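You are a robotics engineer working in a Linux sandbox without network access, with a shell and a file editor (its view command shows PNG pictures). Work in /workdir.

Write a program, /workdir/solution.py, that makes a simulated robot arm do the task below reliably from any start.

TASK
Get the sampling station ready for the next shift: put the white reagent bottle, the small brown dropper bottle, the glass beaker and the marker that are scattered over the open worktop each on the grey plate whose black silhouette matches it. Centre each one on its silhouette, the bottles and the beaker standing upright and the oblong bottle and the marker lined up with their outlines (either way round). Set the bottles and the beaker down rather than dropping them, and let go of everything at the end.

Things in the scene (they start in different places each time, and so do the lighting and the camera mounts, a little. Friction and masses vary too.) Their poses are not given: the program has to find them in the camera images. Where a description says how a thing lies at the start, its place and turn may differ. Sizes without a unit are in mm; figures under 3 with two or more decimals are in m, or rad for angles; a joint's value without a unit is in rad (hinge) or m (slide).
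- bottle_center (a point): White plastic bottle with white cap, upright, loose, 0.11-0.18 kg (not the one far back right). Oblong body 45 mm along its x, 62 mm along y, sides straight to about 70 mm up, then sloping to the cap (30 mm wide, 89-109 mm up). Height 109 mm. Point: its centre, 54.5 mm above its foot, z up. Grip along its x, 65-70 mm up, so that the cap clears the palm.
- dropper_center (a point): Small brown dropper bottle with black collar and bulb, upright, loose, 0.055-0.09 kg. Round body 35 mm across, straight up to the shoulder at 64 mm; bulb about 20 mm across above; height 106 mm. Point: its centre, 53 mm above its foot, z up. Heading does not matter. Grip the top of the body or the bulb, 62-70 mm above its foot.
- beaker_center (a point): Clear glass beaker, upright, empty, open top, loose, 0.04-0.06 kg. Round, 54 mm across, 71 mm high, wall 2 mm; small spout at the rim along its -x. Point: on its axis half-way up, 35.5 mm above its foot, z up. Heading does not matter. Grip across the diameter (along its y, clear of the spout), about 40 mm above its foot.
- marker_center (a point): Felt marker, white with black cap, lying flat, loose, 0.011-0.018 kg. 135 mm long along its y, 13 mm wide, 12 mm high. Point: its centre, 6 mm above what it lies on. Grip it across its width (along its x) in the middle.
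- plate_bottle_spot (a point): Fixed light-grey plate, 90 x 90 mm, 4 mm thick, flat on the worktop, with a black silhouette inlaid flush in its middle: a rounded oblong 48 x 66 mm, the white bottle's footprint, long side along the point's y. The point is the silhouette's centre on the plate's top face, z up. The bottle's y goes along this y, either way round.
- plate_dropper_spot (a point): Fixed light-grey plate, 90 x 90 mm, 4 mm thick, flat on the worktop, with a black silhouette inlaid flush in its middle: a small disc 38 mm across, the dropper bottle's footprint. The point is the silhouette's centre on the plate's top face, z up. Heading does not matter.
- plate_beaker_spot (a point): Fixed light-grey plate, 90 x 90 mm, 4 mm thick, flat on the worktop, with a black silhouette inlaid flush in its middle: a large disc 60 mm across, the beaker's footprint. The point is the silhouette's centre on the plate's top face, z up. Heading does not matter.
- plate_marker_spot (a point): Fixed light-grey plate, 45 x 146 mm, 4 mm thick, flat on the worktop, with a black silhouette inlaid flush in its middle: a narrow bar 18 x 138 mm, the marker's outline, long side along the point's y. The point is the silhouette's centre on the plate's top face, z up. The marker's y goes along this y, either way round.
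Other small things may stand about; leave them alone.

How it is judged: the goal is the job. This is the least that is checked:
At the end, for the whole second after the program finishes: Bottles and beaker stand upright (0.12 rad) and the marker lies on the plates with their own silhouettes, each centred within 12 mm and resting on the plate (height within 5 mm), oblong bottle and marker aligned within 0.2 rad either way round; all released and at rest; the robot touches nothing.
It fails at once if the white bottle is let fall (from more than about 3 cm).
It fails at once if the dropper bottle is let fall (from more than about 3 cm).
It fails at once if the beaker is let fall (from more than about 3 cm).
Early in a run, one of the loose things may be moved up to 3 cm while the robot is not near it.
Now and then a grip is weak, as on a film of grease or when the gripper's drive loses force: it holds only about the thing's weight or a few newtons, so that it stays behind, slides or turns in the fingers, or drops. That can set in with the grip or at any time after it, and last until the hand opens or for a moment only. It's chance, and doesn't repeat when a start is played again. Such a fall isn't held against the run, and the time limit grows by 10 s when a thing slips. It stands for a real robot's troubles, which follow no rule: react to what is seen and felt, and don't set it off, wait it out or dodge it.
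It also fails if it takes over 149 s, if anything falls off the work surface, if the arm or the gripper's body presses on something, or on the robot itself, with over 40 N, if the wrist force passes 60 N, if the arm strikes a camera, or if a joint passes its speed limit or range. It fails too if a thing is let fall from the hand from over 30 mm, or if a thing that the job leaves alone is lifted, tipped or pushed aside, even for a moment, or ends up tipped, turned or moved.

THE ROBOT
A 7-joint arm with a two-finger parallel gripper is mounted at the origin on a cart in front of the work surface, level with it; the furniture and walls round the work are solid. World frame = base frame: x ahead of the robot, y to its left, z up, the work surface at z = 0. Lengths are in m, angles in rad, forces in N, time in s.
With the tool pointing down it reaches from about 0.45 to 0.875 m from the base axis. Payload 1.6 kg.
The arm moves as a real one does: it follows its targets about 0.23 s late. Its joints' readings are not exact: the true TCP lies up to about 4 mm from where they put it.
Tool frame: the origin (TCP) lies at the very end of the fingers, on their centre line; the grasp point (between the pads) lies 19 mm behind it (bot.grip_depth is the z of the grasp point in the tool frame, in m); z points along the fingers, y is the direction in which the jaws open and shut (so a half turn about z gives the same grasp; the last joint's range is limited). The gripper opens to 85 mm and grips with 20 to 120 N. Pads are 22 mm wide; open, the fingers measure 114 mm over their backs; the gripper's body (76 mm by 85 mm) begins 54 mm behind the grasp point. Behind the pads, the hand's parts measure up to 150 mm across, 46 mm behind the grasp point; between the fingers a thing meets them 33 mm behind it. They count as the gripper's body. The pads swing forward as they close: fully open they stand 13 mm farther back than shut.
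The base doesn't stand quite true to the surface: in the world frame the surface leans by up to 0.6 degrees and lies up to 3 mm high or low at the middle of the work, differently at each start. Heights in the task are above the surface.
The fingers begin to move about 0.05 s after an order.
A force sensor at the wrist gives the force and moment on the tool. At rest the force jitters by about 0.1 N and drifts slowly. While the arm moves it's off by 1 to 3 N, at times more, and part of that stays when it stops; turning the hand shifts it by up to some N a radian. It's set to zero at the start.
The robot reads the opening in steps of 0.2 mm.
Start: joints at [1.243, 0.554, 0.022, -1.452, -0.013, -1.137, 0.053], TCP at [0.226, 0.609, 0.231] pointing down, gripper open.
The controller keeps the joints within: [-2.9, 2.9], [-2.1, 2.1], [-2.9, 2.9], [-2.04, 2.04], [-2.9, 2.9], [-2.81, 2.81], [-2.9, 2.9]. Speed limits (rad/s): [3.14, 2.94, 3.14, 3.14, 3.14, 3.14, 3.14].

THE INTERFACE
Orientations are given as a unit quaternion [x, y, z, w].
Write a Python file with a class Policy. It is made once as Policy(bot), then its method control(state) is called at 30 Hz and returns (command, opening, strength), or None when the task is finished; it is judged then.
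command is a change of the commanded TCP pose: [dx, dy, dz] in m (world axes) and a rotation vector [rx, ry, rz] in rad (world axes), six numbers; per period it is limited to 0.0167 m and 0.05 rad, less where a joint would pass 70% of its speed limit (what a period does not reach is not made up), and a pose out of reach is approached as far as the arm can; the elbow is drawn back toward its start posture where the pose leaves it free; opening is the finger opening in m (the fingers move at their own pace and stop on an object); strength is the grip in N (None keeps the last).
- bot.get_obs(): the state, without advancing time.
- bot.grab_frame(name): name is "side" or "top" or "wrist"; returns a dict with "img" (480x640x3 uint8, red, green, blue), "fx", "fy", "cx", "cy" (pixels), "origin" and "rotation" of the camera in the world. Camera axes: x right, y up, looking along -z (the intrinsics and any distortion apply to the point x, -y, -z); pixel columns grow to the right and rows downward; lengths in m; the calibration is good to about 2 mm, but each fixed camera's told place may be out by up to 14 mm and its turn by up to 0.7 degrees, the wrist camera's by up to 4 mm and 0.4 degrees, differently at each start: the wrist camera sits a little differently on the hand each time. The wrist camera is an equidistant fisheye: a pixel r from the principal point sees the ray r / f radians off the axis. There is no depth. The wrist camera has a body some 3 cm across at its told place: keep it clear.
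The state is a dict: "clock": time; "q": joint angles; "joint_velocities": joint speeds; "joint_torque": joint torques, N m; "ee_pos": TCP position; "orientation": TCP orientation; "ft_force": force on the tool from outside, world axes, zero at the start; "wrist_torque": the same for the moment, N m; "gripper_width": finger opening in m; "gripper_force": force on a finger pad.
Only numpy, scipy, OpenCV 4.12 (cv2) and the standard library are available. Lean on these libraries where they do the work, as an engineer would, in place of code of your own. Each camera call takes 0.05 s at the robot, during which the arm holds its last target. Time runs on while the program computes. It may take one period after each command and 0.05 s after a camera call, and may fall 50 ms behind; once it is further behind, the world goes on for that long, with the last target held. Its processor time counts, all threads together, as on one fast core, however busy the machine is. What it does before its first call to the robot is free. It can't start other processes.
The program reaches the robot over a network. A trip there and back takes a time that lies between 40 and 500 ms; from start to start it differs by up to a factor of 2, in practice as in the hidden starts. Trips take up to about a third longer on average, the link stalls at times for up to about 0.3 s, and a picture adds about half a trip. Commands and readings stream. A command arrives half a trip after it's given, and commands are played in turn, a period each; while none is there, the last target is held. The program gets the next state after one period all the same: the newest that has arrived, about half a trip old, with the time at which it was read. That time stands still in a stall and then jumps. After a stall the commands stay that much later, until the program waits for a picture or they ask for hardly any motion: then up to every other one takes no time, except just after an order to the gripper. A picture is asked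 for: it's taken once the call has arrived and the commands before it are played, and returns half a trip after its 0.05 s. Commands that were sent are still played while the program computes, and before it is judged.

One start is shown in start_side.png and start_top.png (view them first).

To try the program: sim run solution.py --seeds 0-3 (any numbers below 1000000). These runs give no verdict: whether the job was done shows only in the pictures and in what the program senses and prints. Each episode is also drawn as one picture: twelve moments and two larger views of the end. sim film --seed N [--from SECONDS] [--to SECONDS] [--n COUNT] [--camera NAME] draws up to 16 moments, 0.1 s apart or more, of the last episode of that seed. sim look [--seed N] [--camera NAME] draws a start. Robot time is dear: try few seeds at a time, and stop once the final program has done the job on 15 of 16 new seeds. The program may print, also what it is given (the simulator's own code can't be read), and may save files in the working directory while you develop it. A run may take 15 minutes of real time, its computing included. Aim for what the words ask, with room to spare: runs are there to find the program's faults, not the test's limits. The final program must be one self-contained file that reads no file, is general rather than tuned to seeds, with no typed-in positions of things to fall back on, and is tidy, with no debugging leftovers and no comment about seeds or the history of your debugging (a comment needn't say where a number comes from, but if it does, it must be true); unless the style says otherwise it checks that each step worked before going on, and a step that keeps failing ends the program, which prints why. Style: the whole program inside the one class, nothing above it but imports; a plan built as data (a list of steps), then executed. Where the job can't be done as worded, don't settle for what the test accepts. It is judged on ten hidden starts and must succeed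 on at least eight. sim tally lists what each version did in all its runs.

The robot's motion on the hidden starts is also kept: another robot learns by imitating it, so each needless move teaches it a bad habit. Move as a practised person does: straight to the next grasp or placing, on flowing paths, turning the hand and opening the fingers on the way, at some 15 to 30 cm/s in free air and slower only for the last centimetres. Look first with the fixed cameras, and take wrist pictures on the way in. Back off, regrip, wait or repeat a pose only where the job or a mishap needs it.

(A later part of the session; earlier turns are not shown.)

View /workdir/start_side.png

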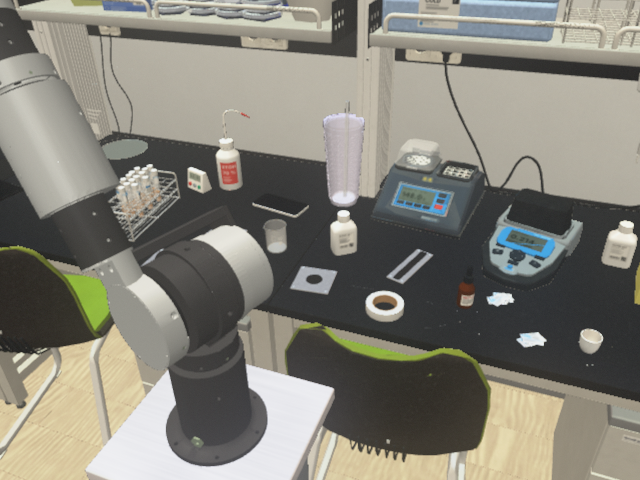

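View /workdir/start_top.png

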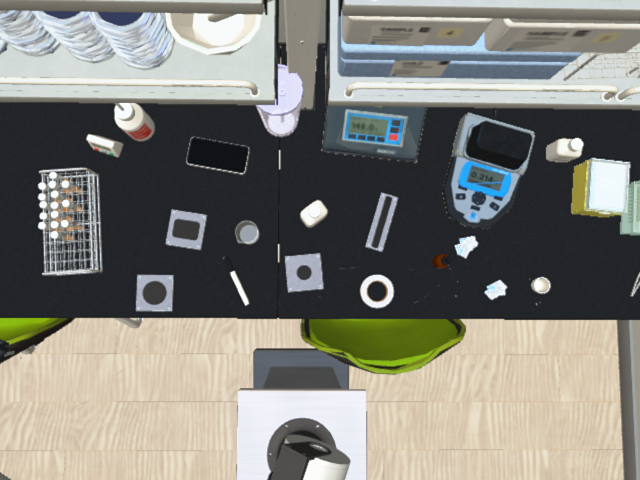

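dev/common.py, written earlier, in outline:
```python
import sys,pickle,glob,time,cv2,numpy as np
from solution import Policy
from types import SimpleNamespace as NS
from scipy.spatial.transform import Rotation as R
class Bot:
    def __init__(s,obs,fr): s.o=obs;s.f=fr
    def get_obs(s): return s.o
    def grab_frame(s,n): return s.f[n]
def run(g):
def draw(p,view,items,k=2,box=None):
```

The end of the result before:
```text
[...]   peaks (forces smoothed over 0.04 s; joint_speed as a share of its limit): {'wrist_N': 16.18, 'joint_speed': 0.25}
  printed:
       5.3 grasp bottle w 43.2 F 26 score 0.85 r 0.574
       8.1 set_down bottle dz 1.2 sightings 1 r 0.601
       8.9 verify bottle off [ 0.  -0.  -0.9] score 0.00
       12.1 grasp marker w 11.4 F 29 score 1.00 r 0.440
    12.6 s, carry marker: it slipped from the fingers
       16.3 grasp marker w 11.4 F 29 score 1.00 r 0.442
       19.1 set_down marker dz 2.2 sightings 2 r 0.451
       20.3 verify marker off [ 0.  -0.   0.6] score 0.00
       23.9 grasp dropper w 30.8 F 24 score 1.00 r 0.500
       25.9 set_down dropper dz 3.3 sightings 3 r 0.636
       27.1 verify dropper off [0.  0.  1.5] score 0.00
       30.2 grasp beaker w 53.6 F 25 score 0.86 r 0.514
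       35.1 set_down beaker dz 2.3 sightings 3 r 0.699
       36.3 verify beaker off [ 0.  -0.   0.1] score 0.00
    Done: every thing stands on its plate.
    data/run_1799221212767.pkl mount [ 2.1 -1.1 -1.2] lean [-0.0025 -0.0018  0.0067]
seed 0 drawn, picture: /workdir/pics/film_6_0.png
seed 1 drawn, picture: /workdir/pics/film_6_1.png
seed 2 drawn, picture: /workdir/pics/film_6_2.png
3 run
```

View /workdir/pics/film_6_1.png

```bash
cd /workdir; cat > dev/show.py <<'E'
from common import *
L,F=pickle.load(open(sys.argv[1],'rb'));a,b=float(sys.argv[2]),float(sys.argv[3]);k=int(sys.argv[4]) if len(sys.argv)>4 else 1
for l in [l for l in L if a<=l['clock']<=b][::k]: print('%.2f'%l['clock'],l['step'] and l['step'][0],l['pose'],l['ee_pos'],l['ft_force'].round(1),'w %.1f/%.0f F %.1f cpu %.0f'%(l['gripper_width']*1e3,l['open']*1e3,l['gripper_force'],l['cpu']*1e3))
E
cat > dev/frames.py <<'E'
from common import *
L,F=pickle.load(open(sys.argv[1],'rb'));ims=[]
a,b=(float(sys.argv[2]),float(sys.argv[3])) if len(sys.argv)>2 else (.5,999)
for f in F:
    if a<=f['st']['clock']<=b:
        im=cv2.resize(f['img'][...,::-1],None,fx=.8,fy=.8,interpolation=cv2.INTER_AREA);cv2.putText(im,'%.1f %s'%(f['st']['clock'],f['step']),(5,20),0,.6,(0,255,0),2);ims.append(im)
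cv2.imwrite('dev/a.png',tile(ims[:15],3))
E
python3 dev/show.py data/run_1799221215103.pkl 19.5 27 2; echo;  python3 dev/show.py data/run_1799221212767.pkl 11.2 12.8 ; python3 dev/frames.py data/run_1799221215103.pkl
```

View /workdir/dev/a.png

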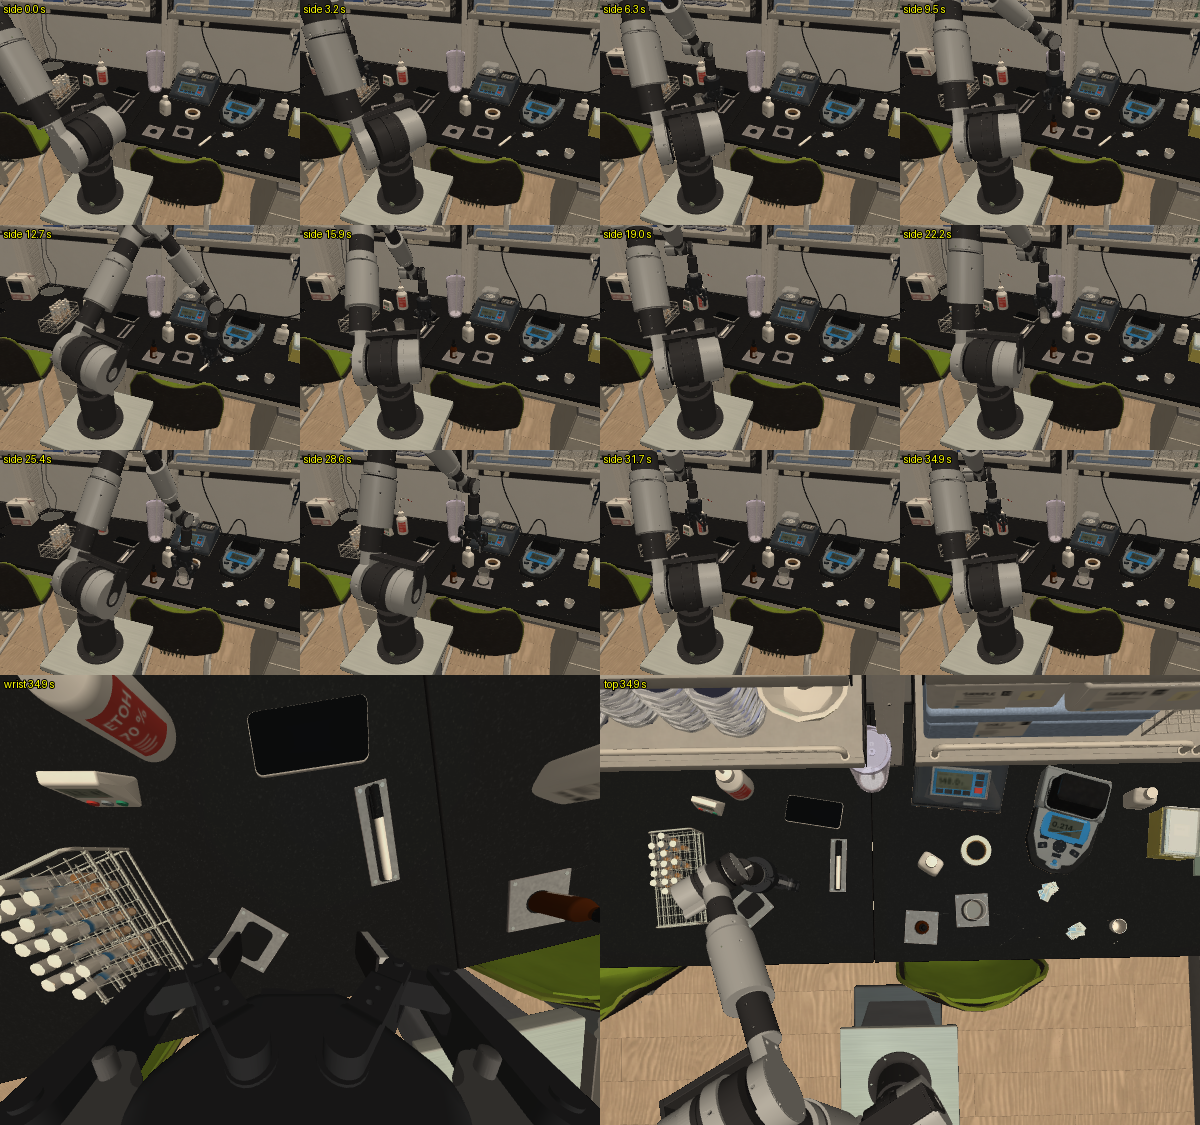

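```text
19.52 approach [ 0.5422  0.2994  0.0393 -0.2971  0.    ] [0.5422 0.3005 0.0995] [-0.5 -0.4 -0.1] w 85.1/85 F 0.0 cpu 0
19.58 approach [ 0.5422  0.2994  0.0306 -0.2971  0.    ] [0.5422 0.3005 0.0877] [-0.5 -0.3 -0. ] w 85.1/85 F 0.0 cpu 0
19.65 approach [ 0.5422  0.2994  0.0253 -0.2971  0.    ] [0.5421 0.3004 0.0742] [-1.2 -0.1  0.4] w 85.1/85 F 0.0 cpu 0
19.72 approach [ 0.5422  0.2994  0.023  -0.2971  0.    ] [0.542  0.3003 0.061 ] [-0.9 -0.   0.1] w 85.1/85 F 0.0 cpu 0
19.79 approach [ 0.5422  0.2994  0.0224 -0.2971  0.    ] [0.5416 0.3001 0.0477] [ 0.5 -0.7 -0.2] w 85.1/85 F 0.0 cpu 0
19.86 approach [ 0.5422  0.2994  0.0223 -0.2971  0.    ] [0.5413 0.3    0.0381] [-0.4 -0.1 -1. ] w 85.1/85 F 0.0 cpu 0
19.93 approach [ 0.5422  0.2994  0.0223 -0.2971  0.    ] [0.5412 0.2998 0.0314] [-0.6 -0.  -0.9] w 85.1/85 F 0.0 cpu 0
19.98 approach [ 0.5422  0.2994  0.0223 -0.2971  0.    ] [0.5414 0.2997 0.0279] [-1.   0.2 -0.4] w 85.1/85 F 0.0 cpu 0
20.06 grasp [ 0.5422  0.2994  0.0223 -0.2971  0.    ] [0.5419 0.2996 0.0257] [-1.   0.3 -0.1] w 85.1/0 F 0.0 cpu 0
20.12 grasp [ 0.5422  0.2994  0.0223 -0.2971  0.    ] [0.5423 0.2997 0.0249] [-0.6  0.4  0. ] w 85.1/0 F 0.0 cpu 0
20.19 grasp [ 0.5422  0.2994  0.0223 -0.2971  0.    ] [0.5426 0.2997 0.0245] [-0.5  0.3 -0. ] w 81.6/0 F 0.0 cpu 0
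20.25 grasp [ 0.5422  0.2994  0.0223 -0.2971  0.    ] [0.5426 0.2997 0.0243] [-0.4  0.2 -0. ] w 73.9/0 F 0.0 cpu 0
20.32 grasp [ 0.5422  0.2994  0.0223 -0.2971  0.    ] [0.5426 0.2997 0.0239] [-0.4  0.2 -0.1] w 63.5/0 F 0.0 cpu 0
20.39 grasp [ 0.5422  0.2994  0.0223 -0.2971  0.    ] [0.5426 0.2996 0.0236] [-1.4  2.  11.2] w 53.6/0 F 13.1 cpu 0
20.46 carry [ 0.5422  0.2994  0.0224 -0.2971  0.    ] [0.5429 0.2996 0.0237] [-3.   0.5 16.3] w 53.6/0 F 25.9 cpu 3
20.52 carry [ 0.5422  0.2994  0.0235 -0.2971  0.    ] [0.543  0.2996 0.0237] [-2.7  0.3 15. ] w 53.6/0 F 25.8 cpu 0
20.58 carry [ 0.5422  0.2994  0.0274 -0.2971  0.    ] [0.5431 0.2997 0.0236] [1.4 0.6 0.6] w 53.3/0 F 26.5 cpu 0
20.65 carry [ 0.5422  0.2989  0.0354 -0.2971  0.    ] [0.5426 0.2996 0.0231] [-0.5  0.   0.5] w 53.3/0 F 25.4 cpu 0
20.73 carry [ 0.5421  0.297   0.0471 -0.2971  0.    ] [0.5424 0.2995 0.0229] [-0.4 -0.   1.1] w 53.3/0 F 24.8 cpu 0
20.79 carry [ 0.542   0.2924  0.0607 -0.2971  0.    ] [0.542  0.2992 0.0236] [-0.5  0.2 -0.6] w 53.3/0 F 24.8 cpu 0
20.86 carry [ 0.5417  0.2844  0.0747 -0.2971  0.    ] [0.5413 0.2987 0.0268] [-0.5 -0.1 -1.6] w 53.6/0 F 21.1 cpu 0
20.93 carry [ 0.5412  0.2726  0.0887 -0.2971  0.    ] [0.5409 0.2977 0.0333] [-0.5 -0.  -1.3] w 53.6/0 F 19.8 cpu 0
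20.99 carry [ 0.5405  0.2576  0.1026 -0.2971  0.    ] [0.5409 0.296  0.0431] [-0.5  0.6 -1.6] w 53.6/0 F 19.7 cpu 0
21.06 carry [ 0.5395  0.2406  0.1166 -0.2971  0.    ] [0.5417 0.293  0.0556] [-0.5  0.5 -0.6] w 53.6/0 F 19.7 cpu 0
21.12 carry [ 0.5383  0.2227  0.1302 -0.2971  0.    ] [0.5419 0.2872 0.0689] [-0.3  1.7 -0.3] w 53.6/0 F 19.7 cpu 0
21.19 carry [ 0.5369  0.2046  0.1419 -0.2971  0.    ] [0.5417 0.2776 0.0825] [-0.8  1.2 -1.6] w 53.6/0 F 19.7 cpu 0
21.26 carry [ 0.5353  0.1865  0.15   -0.2971  0.    ] [0.5414 0.2649 0.0963] [-0.7  1.5 -1. ] w 53.6/0 F 19.7 cpu 0
21.32 carry [ 0.5336  0.1684  0.1539 -0.2971  0.    ] [0.5409 0.2518 0.1084] [-1.   0.1 -0.9] w 53.6/0 F 19.7 cpu 0
21.39 carry [ 0.5316  0.1503  0.1549 -0.2971  0.    ] [0.5402 0.2334 0.1234] [-0.9  0.2 -0.3] w 53.6/0 F 19.7 cpu 0
21.46 carry [ 0.5295  0.1321  0.155  -0.2971  0.    ] [0.5394 0.2162 0.1352] [-0.6  0.5  0.6] w 53.6/0 F 19.7 cpu 0
21.52 carry [ 0.5272  0.1139  0.155  -0.2971  0.    ] [0.5384 0.2008 0.1434] [-0.8  0.6 -0.4] w 53.6/0 F 19.7 cpu 0
21.59 carry [ 0.5247  0.0957  0.155  -0.2971  0.    ] [0.5368 0.1804 0.1505] [-0.9 -0.1  0. ] w 53.6/0 F 19.7 cpu 0
21.65 carry [ 0.522   0.0775  0.155  -0.2971  0.    ] [0.5351 0.1643 0.1536] [0.4 0.7 0.1] w 53.6/0 F 19.7 cpu 0
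21.72 carry [ 0.5191  0.0593  0.155  -0.2971  0.    ] [0.5325 0.1459 0.1555] [-0.2 -0.2  1.3] w 53.6/0 F 19.7 cpu 0
21.78 carry [ 0.516   0.041   0.155  -0.2971  0.    ] [0.5302 0.1277 0.1564] [-0.2  0.3 -0.3] w 53.6/0 F 19.7 cpu 0
21.85 carry [ 0.5128  0.0228  0.155  -0.2971  0.    ] [0.5278 0.1095 0.1568] [-0.1 -0.5  0.5] w 53.6/0 F 19.7 cpu 0
21.93 carry [ 0.5093  0.0045  0.155  -0.2971  0.    ] [0.5248 0.089  0.1571] [-0.6 -0.2 -0.9] w 53.6/0 F 19.7 cpu 1
21.98 carry [ 0.5057 -0.0138  0.155  -0.2971  0.    ] [0.5224 0.073  0.1572] [-0.7 -0.5 -0.1] w 53.6/0 F 19.7 cpu 0
22.06 carry [ 0.5019 -0.0321  0.155  -0.2971  0.    ] [0.5191 0.0525 0.1573] [ 0.6 -0.2 -0.4] w 53.6/0 F 19.7 cpu 0
22.12 carry [ 0.4979 -0.0505  0.155  -0.2971  0.    ] [0.516  0.0342 0.1573] [ 0.3  0.5 -1.4] w 53.6/0 F 19.7 cpu 0
22.19 carry [ 0.4938 -0.0688  0.155  -0.2971  0.    ] [0.5127 0.016  0.1573] [-0.3  0.6 -0.9] w 53.6/0 F 19.7 cpu 1
22.25 carry [ 0.4894 -0.0872  0.155  -0.2971  0.    ] [ 0.5097 -0.      0.1573] [ 0.8  0.3 -0.3] w 53.6/0 F 19.7 cpu 0
22.32 carry [ 0.4849 -0.1056  0.155  -0.2971  0.    ] [ 0.5056 -0.0206  0.1573] [ 0.1  0.1 -0.6] w 53.6/0 F 19.7 cpu 0
22.38 carry [ 0.4801 -0.124   0.155  -0.2971  0.    ] [ 0.5022 -0.0367  0.1573] [-0.3  0.1 -0.4] w 53.6/0 F 19.7 cpu 0
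22.45 carry [ 0.4753 -0.1423  0.155  -0.2971  0.    ] [ 0.4982 -0.055   0.1573] [ 0.2  0.1 -0.3] w 53.6/0 F 19.7 cpu 0
22.52 carry [ 0.4705 -0.1596  0.155  -0.2971  0.    ] [ 0.4935 -0.0757  0.1573] [-0.3 -0.1 -0.1] w 53.6/0 F 19.7 cpu 11
22.72 carry [ 0.4661 -0.1749  0.155  -0.2971  0.    ] [ 0.4808 -0.1266  0.1574] [-0.8 -2.1 -0.1] w 53.6/0 F 19.7 cpu 9
22.78 set_down [ 0.4626 -0.187   0.1548 -0.2971  0.    ] [ 0.4774 -0.138   0.1576] [-0.4 -0.1  0.1] w 53.6/0 F 19.7 cpu 1
22.84 set_down [ 0.4601 -0.1954  0.1534 -0.2971  0.    ] [ 0.475  -0.1457  0.1576] [-0.1  1.2 -0.1] w 53.6/0 F 19.7 cpu 0
22.92 set_down [ 0.4587 -0.2003  0.1496 -0.2971  0.    ] [ 0.4714 -0.1571  0.1575] [ 0.2  0.7 -0.3] w 53.6/0 F 19.7 cpu 0
22.98 set_down [ 0.4581 -0.2024  0.1422 -0.2971  0.    ] [ 0.4681 -0.1686  0.1575] [0.2 0.  0.6] w 53.6/0 F 19.7 cpu 0
23.04 set_down [ 0.4579 -0.203   0.1315 -0.2971  0.    ] [ 0.4653 -0.1781  0.1571] [-0.3 -0.3 -0.6] w 53.6/0 F 19.7 cpu 1
23.11 set_down [ 0.4579 -0.2031  0.1182 -0.2971  0.    ] [ 0.4626 -0.187   0.1555] [-1.1 -0.2 -0.9] w 53.6/0 F 19.7 cpu 1
23.18 set_down [ 0.4579 -0.2031  0.1037 -0.2971  0.    ] [ 0.4616 -0.1945  0.1515] [0.3 0.  0.5] w 53.6/0 F 19.7 cpu 0
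23.25 set_down [ 0.4579 -0.2031  0.0891 -0.2971  0.    ] [ 0.4609 -0.1989  0.1447] [-0.4 -0.3  0.4] w 53.6/0 F 19.7 cpu 0
23.32 set_down [ 0.4579 -0.2031  0.0745 -0.2971  0.    ] [ 0.4597 -0.2014  0.1348] [-1.  -0.1  0.6] w 53.6/0 F 19.7 cpu 0
23.38 set_down [ 0.4579 -0.2031  0.0604 -0.2971  0.    ] [ 0.4591 -0.2025  0.1229] [-0.6  0.2  0.3] w 53.6/0 F 19.7 cpu 0
23.45 set_down [ 0.4579 -0.2031  0.0482 -0.2971  0.    ] [ 0.459  -0.203   0.1098] [-0.9  0.5  0.1] w 53.6/0 F 19.7 cpu 1
23.52 set_down [ 0.4579 -0.2031  0.0391 -0.2971  0.    ] [ 0.4589 -0.2032  0.0961] [ 0.1 -0.1 -0.9] w 53.6/0 F 19.7 cpu 0
23.58 set_down [ 0.4579 -0.2031  0.0336 -0.2971  0.    ] [ 0.4588 -0.2033  0.0822] [-1.3  0.  -0.1] w 53.6/0 F 19.7 cpu 0
23.65 set_down [ 0.4579 -0.2031  0.0311 -0.2971  0.    ] [ 0.4585 -0.2034  0.0687] [-1.4  0.2 -0.6] w 53.6/0 F 19.7 cpu 0
23.72 set_down [ 0.4579 -0.2031  0.0305 -0.2971  0.    ] [ 0.4581 -0.2033  0.0567] [-1.1 -0.4 -1.1] w 53.6/0 F 19.7 cpu 0
23.77 set_down [ 0.4579 -0.2031  0.0305 -0.2971  0.    ] [ 0.4578 -0.2032  0.0481] [-0.2 -0.1 -0.7] w 53.6/0 F 19.7 cpu 0
23.85 set_down [ 0.4579 -0.2031  0.0305 -0.2971  0.    ] [ 0.4575 -0.2031  0.0402] [-0.4 -0.1 -0.9] w 53.6/0 F 19.7 cpu 1
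23.92 set_down [ 0.4579 -0.2031  0.0305 -0.2971  0.    ] [ 0.4576 -0.2031  0.0361] [-0.6 -0.1 -0.9] w 53.6/0 F 19.7 cpu 0
23.98 set_down [ 0.4579 -0.2031  0.0305 -0.2971  0.    ] [ 0.4578 -0.2032  0.0343] [-0.1  0.7 -0.5] w 53.6/0 F 19.7 cpu 0
24.04 set_down [ 0.4579 -0.2031  0.0305 -0.2971  0.    ] [ 0.4581 -0.2032  0.0332] [-0.3  0.4 -0.6] w 53.6/0 F 19.7 cpu 1
24.12 set_down [ 0.4579 -0.2031  0.0305 -0.2971  0.    ] [ 0.4584 -0.2033  0.0327] [-0.4  0.1 -0.6] w 53.6/0 F 19.7 cpu 0
24.18 set_down [ 0.4579 -0.2031  0.0302 -0.2971  0.    ] [ 0.4584 -0.2032  0.0324] [-0.6  0.2 -0. ] w 53.6/0 F 19.7 cpu 0
24.24 set_down [ 0.4579 -0.2031  0.0299 -0.2971  0.    ] [ 0.4584 -0.2032  0.0321] [-0.5  0.1 -0.2] w 53.6/0 F 19.7 cpu 0
24.31 set_down [ 0.4579 -0.2031  0.0296 -0.2971  0.    ] [ 0.4583 -0.2032  0.0318] [-0.4  0.1 -0.3] w 53.6/0 F 19.7 cpu 0
24.38 set_down [ 0.4579 -0.2031  0.0292 -0.2971  0.    ] [ 0.4582 -0.2031  0.0314] [-0.6  0.3 -0.5] w 53.6/0 F 19.7 cpu 1
24.45 set_down [ 0.4579 -0.2031  0.0288 -0.2971  0.    ] [ 0.4582 -0.2031  0.031 ] [-0.6  0.2 -0.2] w 53.6/0 F 19.7 cpu 0
24.51 set_down [ 0.4579 -0.2031  0.0285 -0.2971  0.    ] [ 0.4581 -0.2031  0.0307] [-0.3  0.3 -0.5] w 53.6/0 F 19.7 cpu 0
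24.57 set_down [ 0.4579 -0.2031  0.0281 -0.2971  0.    ] [ 0.4581 -0.2031  0.0303] [-0.4  0.2 -0.4] w 53.6/0 F 19.7 cpu 0
24.65 set_down [ 0.4579 -0.2031  0.0277 -0.2971  0.    ] [ 0.458  -0.2031  0.0299] [-0.3  0.5 -0.5] w 53.6/0 F 19.7 cpu 0
24.72 set_down [ 0.4579 -0.2031  0.0273 -0.2971  0.    ] [ 0.458  -0.2031  0.0295] [-0.3  0.5 -0.3] w 53.6/0 F 19.7 cpu 1
24.78 set_down [ 0.4579 -0.2031  0.0269 -0.2971  0.    ] [ 0.458  -0.2031  0.0291] [-0.3  0.5 -0.5] w 53.6/0 F 19.7 cpu 0
24.85 set_down [ 0.4579 -0.2031  0.0265 -0.2971  0.    ] [ 0.458  -0.2031  0.0287] [-0.2  0.1 -0.1] w 53.6/0 F 19.7 cpu 1
24.92 set_down [ 0.4579 -0.2031  0.0261 -0.2971  0.    ] [ 0.458  -0.203   0.0283] [-0.3  0.3 -0.3] w 53.6/0 F 19.7 cpu 0
24.98 set_down [ 0.4579 -0.2031  0.0258 -0.2971  0.    ] [ 0.458  -0.2031  0.028 ] [-0.1  0.1  0.2] w 53.6/0 F 19.7 cpu 0
25.05 set_down [ 0.4579 -0.2031  0.0254 -0.2971  0.    ] [ 0.4581 -0.2031  0.0276] [-0.2  0.3  0.8] w 53.6/0 F 19.0 cpu 0
25.12 set_down [ 0.4579 -0.2031  0.0251 -0.2971  0.    ] [ 0.4582 -0.2031  0.0273] [-0.   0.3  0.9] w 53.6/0 F 18.2 cpu 0
25.18 set_down [ 0.4579 -0.2031  0.0247 -0.2971  0.    ] [ 0.4581 -0.2031  0.0269] [-0.   0.4  0.9] w 53.6/0 F 17.3 cpu 0
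25.25 set_down [ 0.4579 -0.2031  0.0243 -0.2971  0.    ] [ 0.458  -0.2031  0.0265] [-0.1  0.4  0.9] w 53.6/0 F 16.3 cpu 0
25.32 set_down [ 0.4579 -0.2031  0.0239 -0.2971  0.    ] [ 0.458  -0.2031  0.0261] [0.  0.3 0.9] w 53.6/0 F 15.5 cpu 0
25.38 set_down [ 0.4579 -0.2031  0.0235 -0.2971  0.    ] [ 0.458  -0.2031  0.0257] [-0.2  0.4  0.6] w 53.3/0 F 17.7 cpu 0
25.45 set_down [ 0.4579 -0.2031  0.0231 -0.2971  0.    ] [ 0.458  -0.2031  0.0253] [-0.2  0.1  0.8] w 53.3/0 F 19.6 cpu 0
25.51 set_down [ 0.4579 -0.2031  0.0228 -0.2971  0.    ] [ 0.458  -0.2031  0.025 ] [-0.   0.4  0.6] w 53.3/0 F 19.7 cpu 0
25.58 set_down [ 0.4579 -0.2031  0.0224 -0.2971  0.    ] [ 0.458  -0.2031  0.0246] [-0.1  0.3  0.8] w 53.3/0 F 19.7 cpu 0
25.65 set_down [ 0.4579 -0.2031  0.022  -0.2971  0.    ] [ 0.458  -0.2031  0.0242] [-0.2  0.2  0.7] w 53.3/0 F 19.7 cpu 0
25.72 set_down [ 0.4579 -0.2031  0.0216 -0.2971  0.    ] [ 0.458  -0.2031  0.0238] [0.  0.2 0.6] w 53.3/0 F 19.7 cpu 0
25.77 set_down [ 0.4579 -0.2031  0.0213 -0.2971  0.    ] [ 0.458  -0.2031  0.0235] [-0.1  0.3  0.8] w 53.3/0 F 19.7 cpu 0
25.85 set_down [ 0.4579 -0.2031  0.0209 -0.2971  0.    ] [ 0.458  -0.2031  0.0231] [0.1 0.4 0.7] w 53.3/0 F 19.7 cpu 0
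25.91 set_down [ 0.4579 -0.2031  0.0206 -0.2971  0.    ] [ 0.458  -0.2031  0.0228] [-0.2  0.4  0.6] w 53.3/0 F 19.7 cpu 0
25.98 set_down [ 0.4579 -0.2031  0.0201 -0.2971  0.    ] [ 0.458  -0.203   0.0223] [-0.1  0.3  0.7] w 53.1/0 F 19.7 cpu 0
26.04 set_down [ 0.4579 -0.2031  0.0198 -0.2971  0.    ] [ 0.458 -0.203  0.022] [ 0.  -0.   0.8] w 53.1/0 F 19.7 cpu 0
26.11 set_down [ 0.4579 -0.2031  0.0194 -0.2971  0.    ] [ 0.458  -0.2031  0.0216] [-0.   0.   0.9] w 53.1/0 F 19.6 cpu 0
26.18 set_down [ 0.4579 -0.2031  0.0191 -0.2971  0.    ] [ 0.458  -0.203   0.0213] [-0.2  0.4  1.5] w 53.1/0 F 19.5 cpu 0
26.25 recover [ 0.4579 -0.2031  0.0189 -0.2971  0.    ] [ 0.4581 -0.203   0.0209] [-0.1  0.6  2.4] w 53.1/85 F 18.8 cpu 0
26.32 recover [ 0.4579 -0.2031  0.0189 -0.2971  0.    ] [ 0.4581 -0.203   0.0206] [-0.1  0.8  3.7] w 53.1/85 F 18.0 cpu 0
26.38 recover [ 0.4579 -0.2031  0.0189 -0.2971  0.    ] [ 0.4581 -0.203   0.0202] [-0.4  0.2  0.2] w 56.5/85 F 0.0 cpu 0
26.45 recover [ 0.4579 -0.2031  0.0189 -0.2971  0.    ] [ 0.4578 -0.2029  0.0197] [-0.5  0.1 -0.1] w 66.2/85 F 0.0 cpu 0
26.51 recover [ 0.4579 -0.2031  0.0189 -0.2971  0.    ] [ 0.4577 -0.2029  0.0194] [-0.5  0.2 -0.1] w 74.2/85 F 0.0 cpu 1
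26.57 recover [ 0.4579 -0.2031  0.0189 -0.2971  0.    ] [ 0.4577 -0.203   0.0193] [-0.3 -0.  -0.1] w 82.8/85 F 0.0 cpu 0
26.65 recover [ 0.4579 -0.2031  0.0189 -0.2971  0.    ] [ 0.4578 -0.203   0.0193] [-0.3 -0.   0.2] w 85.1/85 F 0.0 cpu 0
26.72 recover [ 0.4579 -0.2031  0.0189 -0.2971  0.    ] [ 0.4578 -0.203   0.0193] [-0.3  0.1 -0. ] w 85.1/85 F 0.0 cpu 0
26.77 recover [ 0.4579 -0.2031  0.0193 -0.2971  0.    ] [ 0.4578 -0.203   0.0193] [-0.4 -0.   0. ] w 85.1/85 F 0.0 cpu 0
26.80 recover [ 0.4579 -0.2031  0.0216 -0.2971  0.    ] [ 0.4578 -0.203   0.0193] [-0.4 -0.1  0.1] w 85.1/85 F 0.0 cpu 0
26.80 recover [ 0.4579 -0.2031  0.0277 -0.2971  0.    ] [ 0.4578 -0.203   0.0193] [-0.4 -0.1  0.1] w 85.1/85 F 0.0 cpu 0
26.98 recover [ 0.4579 -0.2031  0.038  -0.2971  0.    ] [ 0.4578 -0.203   0.0193] [-0.3  0.   0.1] w 85.1/85 F 0.0 cpu 0

11.23 approach [ 0.4377 -0.0414  0.0057  0.385   0.    ] [ 0.4387 -0.0402  0.0545] [-0.1 -0.4  0. ] w 44.9/45 F 0.0 cpu 0
11.27 approach [ 0.4377 -0.0414  0.0042  0.385   0.    ] [ 0.4386 -0.0403  0.0476] [-0.1  0.2 -0.3] w 44.9/45 F 0.0 cpu 0
11.30 approach [ 0.4377 -0.0414  0.0033  0.385   0.    ] [ 0.4385 -0.0404  0.041 ] [-0.4 -0.3  0.1] w 44.9/45 F 0.0 cpu 0
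11.33 approach [ 0.4377 -0.0414  0.0029  0.385   0.    ] [ 0.4384 -0.0404  0.0349] [-1.  -0.8 -1. ] w 44.9/45 F 0.0 cpu 0
11.37 approach [ 0.4377 -0.0414  0.0027  0.385   0.    ] [ 0.4383 -0.0403  0.0292] [-0.4 -0.9 -0.7] w 44.9/45 F 0.0 cpu 0
11.39 approach [ 0.4377 -0.0414  0.0027  0.385   0.    ] [ 0.4381 -0.0402  0.0253] [-0.4 -0.8 -0.6] w 44.9/45 F 0.0 cpu 0
11.43 approach [ 0.4377 -0.0414  0.0027  0.385   0.    ] [ 0.4379 -0.0402  0.0196] [ 0.3  0.3 -0.3] w 44.9/45 F 0.0 cpu 1
11.47 approach [ 0.4377 -0.0414  0.0027  0.385   0.    ] [ 0.4378 -0.0404  0.0159] [ 0.3 -0.3 -0.5] w 44.9/45 F 0.0 cpu 0
11.50 approach [ 0.4377 -0.0414  0.0027  0.385   0.    ] [ 0.4377 -0.0407  0.013 ] [-0.2 -0.2 -0.7] w 44.9/45 F 0.0 cpu 0
11.53 approach [ 0.4377 -0.0414  0.0027  0.385   0.    ] [ 0.4376 -0.041   0.0107] [ 0.  -0.2 -0.7] w 44.9/45 F 0.0 cpu 0
11.56 approach [ 0.4377 -0.0414  0.0027  0.385   0.    ] [ 0.4376 -0.0413  0.0094] [-0.  -0.2 -0.4] w 44.9/45 F 0.0 cpu 0
11.59 approach [ 0.4377 -0.0414  0.0027  0.385   0.    ] [ 0.4377 -0.0415  0.0081] [ 0.1 -0.  -0.6] w 44.9/45 F 0.0 cpu 0
11.62 approach [ 0.4377 -0.0414  0.0027  0.385   0.    ] [ 0.4378 -0.0416  0.0072] [ 0.2 -0.  -0.4] w 44.9/45 F 0.0 cpu 0
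11.67 grasp [ 0.4377 -0.0414  0.0027  0.385   0.    ] [ 0.4381 -0.0415  0.0064] [ 0.1 -0.3 -0.3] w 44.9/0 F 0.0 cpu 0
11.70 grasp [ 0.4377 -0.0414  0.0027  0.385   0.    ] [ 0.4382 -0.0414  0.006 ] [ 0.  -0.3 -0. ] w 44.9/0 F 0.0 cpu 0
11.73 grasp [ 0.4377 -0.0414  0.0027  0.385   0.    ] [ 0.4384 -0.0412  0.0057] [ 0.1 -0.2  0.1] w 44.9/0 F 0.0 cpu 0
11.77 grasp [ 0.4377 -0.0414  0.0027  0.385   0.    ] [ 0.4385 -0.0411  0.0054] [ 0.2 -0.2  0.3] w 44.9/0 F 0.0 cpu 0
11.80 grasp [ 0.4377 -0.0414  0.0027  0.385   0.    ] [ 0.4385 -0.041   0.0052] [ 0.1 -0.2  0.3] w 41.4/0 F 0.0 cpu 0
11.83 grasp [ 0.4377 -0.0414  0.0027  0.385   0.    ] [ 0.4386 -0.041   0.005 ] [ 0.3 -0.4  0.3] w 36.7/0 F 0.0 cpu 0
11.87 grasp [ 0.4377 -0.0414  0.0027  0.385   0.    ] [ 0.4385 -0.041   0.0048] [ 0.3 -0.3  0.2] w 31.7/0 F 0.0 cpu 0
11.90 grasp [ 0.4377 -0.0414  0.0027  0.385   0.    ] [ 0.4385 -0.041   0.0047] [ 0.1 -0.3  0.3] w 26.8/0 F 0.0 cpu 0
11.93 grasp [ 0.4377 -0.0414  0.0027  0.385   0.    ] [ 0.4384 -0.0409  0.0045] [ 0.2 -0.2  0.4] w 21.8/0 F 0.0 cpu 0
11.97 grasp [ 0.4377 -0.0414  0.0027  0.385   0.    ] [ 0.4384 -0.0409  0.0043] [ 0.2 -0.2  0.4] w 16.6/0 F 0.0 cpu 0
11.99 grasp [ 0.4377 -0.0414  0.0027  0.385   0.    ] [ 0.4383 -0.0409  0.0042] [ 0.1 -0.3  0.4] w 12.9/0 F 0.0 cpu 0
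12.03 grasp [ 0.4377 -0.0414  0.0027  0.385   0.    ] [ 0.4384 -0.041   0.0042] [-1.   0.4 17.1] w 11.4/0 F 29.0 cpu 0
12.07 grasp [ 0.4377 -0.0414  0.0027  0.385   0.    ] [ 0.4384 -0.041   0.0042] [-0.9  0.4 16.3] w 11.4/0 F 28.9 cpu 0
12.10 carry [ 0.4377 -0.0414  0.0027  0.385   0.    ] [ 0.4384 -0.041   0.0042] [-0.8  0.5 16. ] w 11.4/0 F 28.9 cpu 0
12.13 carry [ 0.4377 -0.0414  0.003   0.385   0.    ] [ 0.4384 -0.041   0.0042] [-0.9  0.5 15.8] w 11.4/0 F 28.8 cpu 0
12.17 carry [ 0.4377 -0.0414  0.0037  0.385   0.    ] [ 0.4384 -0.041   0.0042] [-0.8  0.6 15.8] w 11.4/0 F 28.8 cpu 0
12.20 carry [ 0.4377 -0.0414  0.0051  0.385   0.    ] [ 0.4383 -0.0409  0.0041] [-0.4 -0.3  1.5] w 11.4/0 F 27.7 cpu 0
12.23 carry [ 0.4377 -0.0414  0.0073  0.385   0.    ] [ 0.4383 -0.0409  0.0041] [ 0.6 -0.6  2.8] w 11.4/0 F 27.8 cpu 0
12.27 carry [ 0.4377 -0.0414  0.0106  0.3849  0.    ] [ 0.4382 -0.0409  0.004 ] [ 0.2 -0.4  0.7] w 12.2/0 F 7.9 cpu 0
12.30 carry [ 0.4377 -0.0412  0.0148  0.3848  0.    ] [ 0.4382 -0.041   0.004 ] [ 0.3 -0.3  0.5] w 12.4/0 F 2.2 cpu 1
12.33 carry [ 0.4378 -0.0409  0.0198  0.3844  0.    ] [ 0.4382 -0.041   0.0039] [ 0.3 -0.4  0.1] w 12.4/0 F 0.8 cpu 0
12.37 carry [ 0.4379 -0.0401  0.0253  0.3835  0.    ] [ 0.4382 -0.041   0.0039] [ 0.2 -0.4  0.2] w 12.4/0 F 0.4 cpu 0
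12.39 carry [ 0.4381 -0.0389  0.0308  0.3821  0.    ] [ 0.4381 -0.0409  0.0039] [ 0.5 -0.5  0. ] w 12.4/0 F 0.3 cpu 0
12.43 carry [ 0.4383 -0.0369  0.0359  0.3798  0.    ] [ 0.4377 -0.0407  0.0042] [ 0.2 -0.  -0.4] w 12.4/0 F 0.3 cpu 0
12.46 carry [ 0.4386 -0.0341  0.0401  0.3765  0.    ] [ 0.437  -0.0407  0.0051] [ 0.3 -0.5 -0.4] w 12.4/0 F 0.3 cpu 0
12.50 carry [ 0.439  -0.0304  0.0433  0.3722  0.    ] [ 0.4362 -0.0409  0.0072] [ 0.1 -1.1 -1. ] w 12.4/0 F 0.2 cpu 0
12.53 carry [ 0.4395 -0.0257  0.0456  0.3668  0.    ] [ 0.4359 -0.041   0.0092] [-0.1 -1.  -1. ] w 12.4/0 F 0.2 cpu 0
12.56 carry [ 0.4401 -0.02    0.047   0.3602  0.    ] [ 0.436  -0.041   0.0125] [-0.1 -0.6 -0.6] w 12.2/0 F 0.0 cpu 0
12.60 carry [ 0.4406 -0.0134  0.0477  0.3525  0.    ] [ 0.4365 -0.0406  0.0175] [-0.6 -1.1 -0.7] w 10.4/0 F 0.0 cpu 0
12.62 recover [ 0.4406 -0.0134  0.0477  0.3525  0.    ] [ 0.4369 -0.0401  0.0209] [-0.5 -1.5  0.2] w 6.9/85 F 0.0 cpu 0
12.67 recover [ 0.4406 -0.0134  0.0477  0.3525  0.    ] [ 0.4378 -0.0386  0.0266] [ 0.1 -1.   0.5] w 1.0/85 F 0.0 cpu 1
12.69 recover [ 0.4406 -0.0134  0.0477  0.3525  0.    ] [ 0.4383 -0.0372  0.03  ] [ 0.  -1.3  0.8] w 0.2/85 F 0.0 cpu 0
12.72 recover [ 0.4406 -0.0134  0.0477  0.3525  0.    ] [ 0.439  -0.0348  0.0341] [ 1.  -1.4  1. ] w 0.0/85 F 0.0 cpu 1
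12.77 recover [ 0.4406 -0.0134  0.0477  0.3525  0.    ] [ 0.4398 -0.0308  0.0385] [ 0.4 -0.4  0.9] w 3.5/85 F 0.0 cpu 0
12.80 recover [ 0.4406 -0.0134  0.0477  0.3525  0.    ] [ 0.4404 -0.0273  0.0413] [0.1 0.3 0.9] w 8.4/85 F 0.0 cpu 0
```

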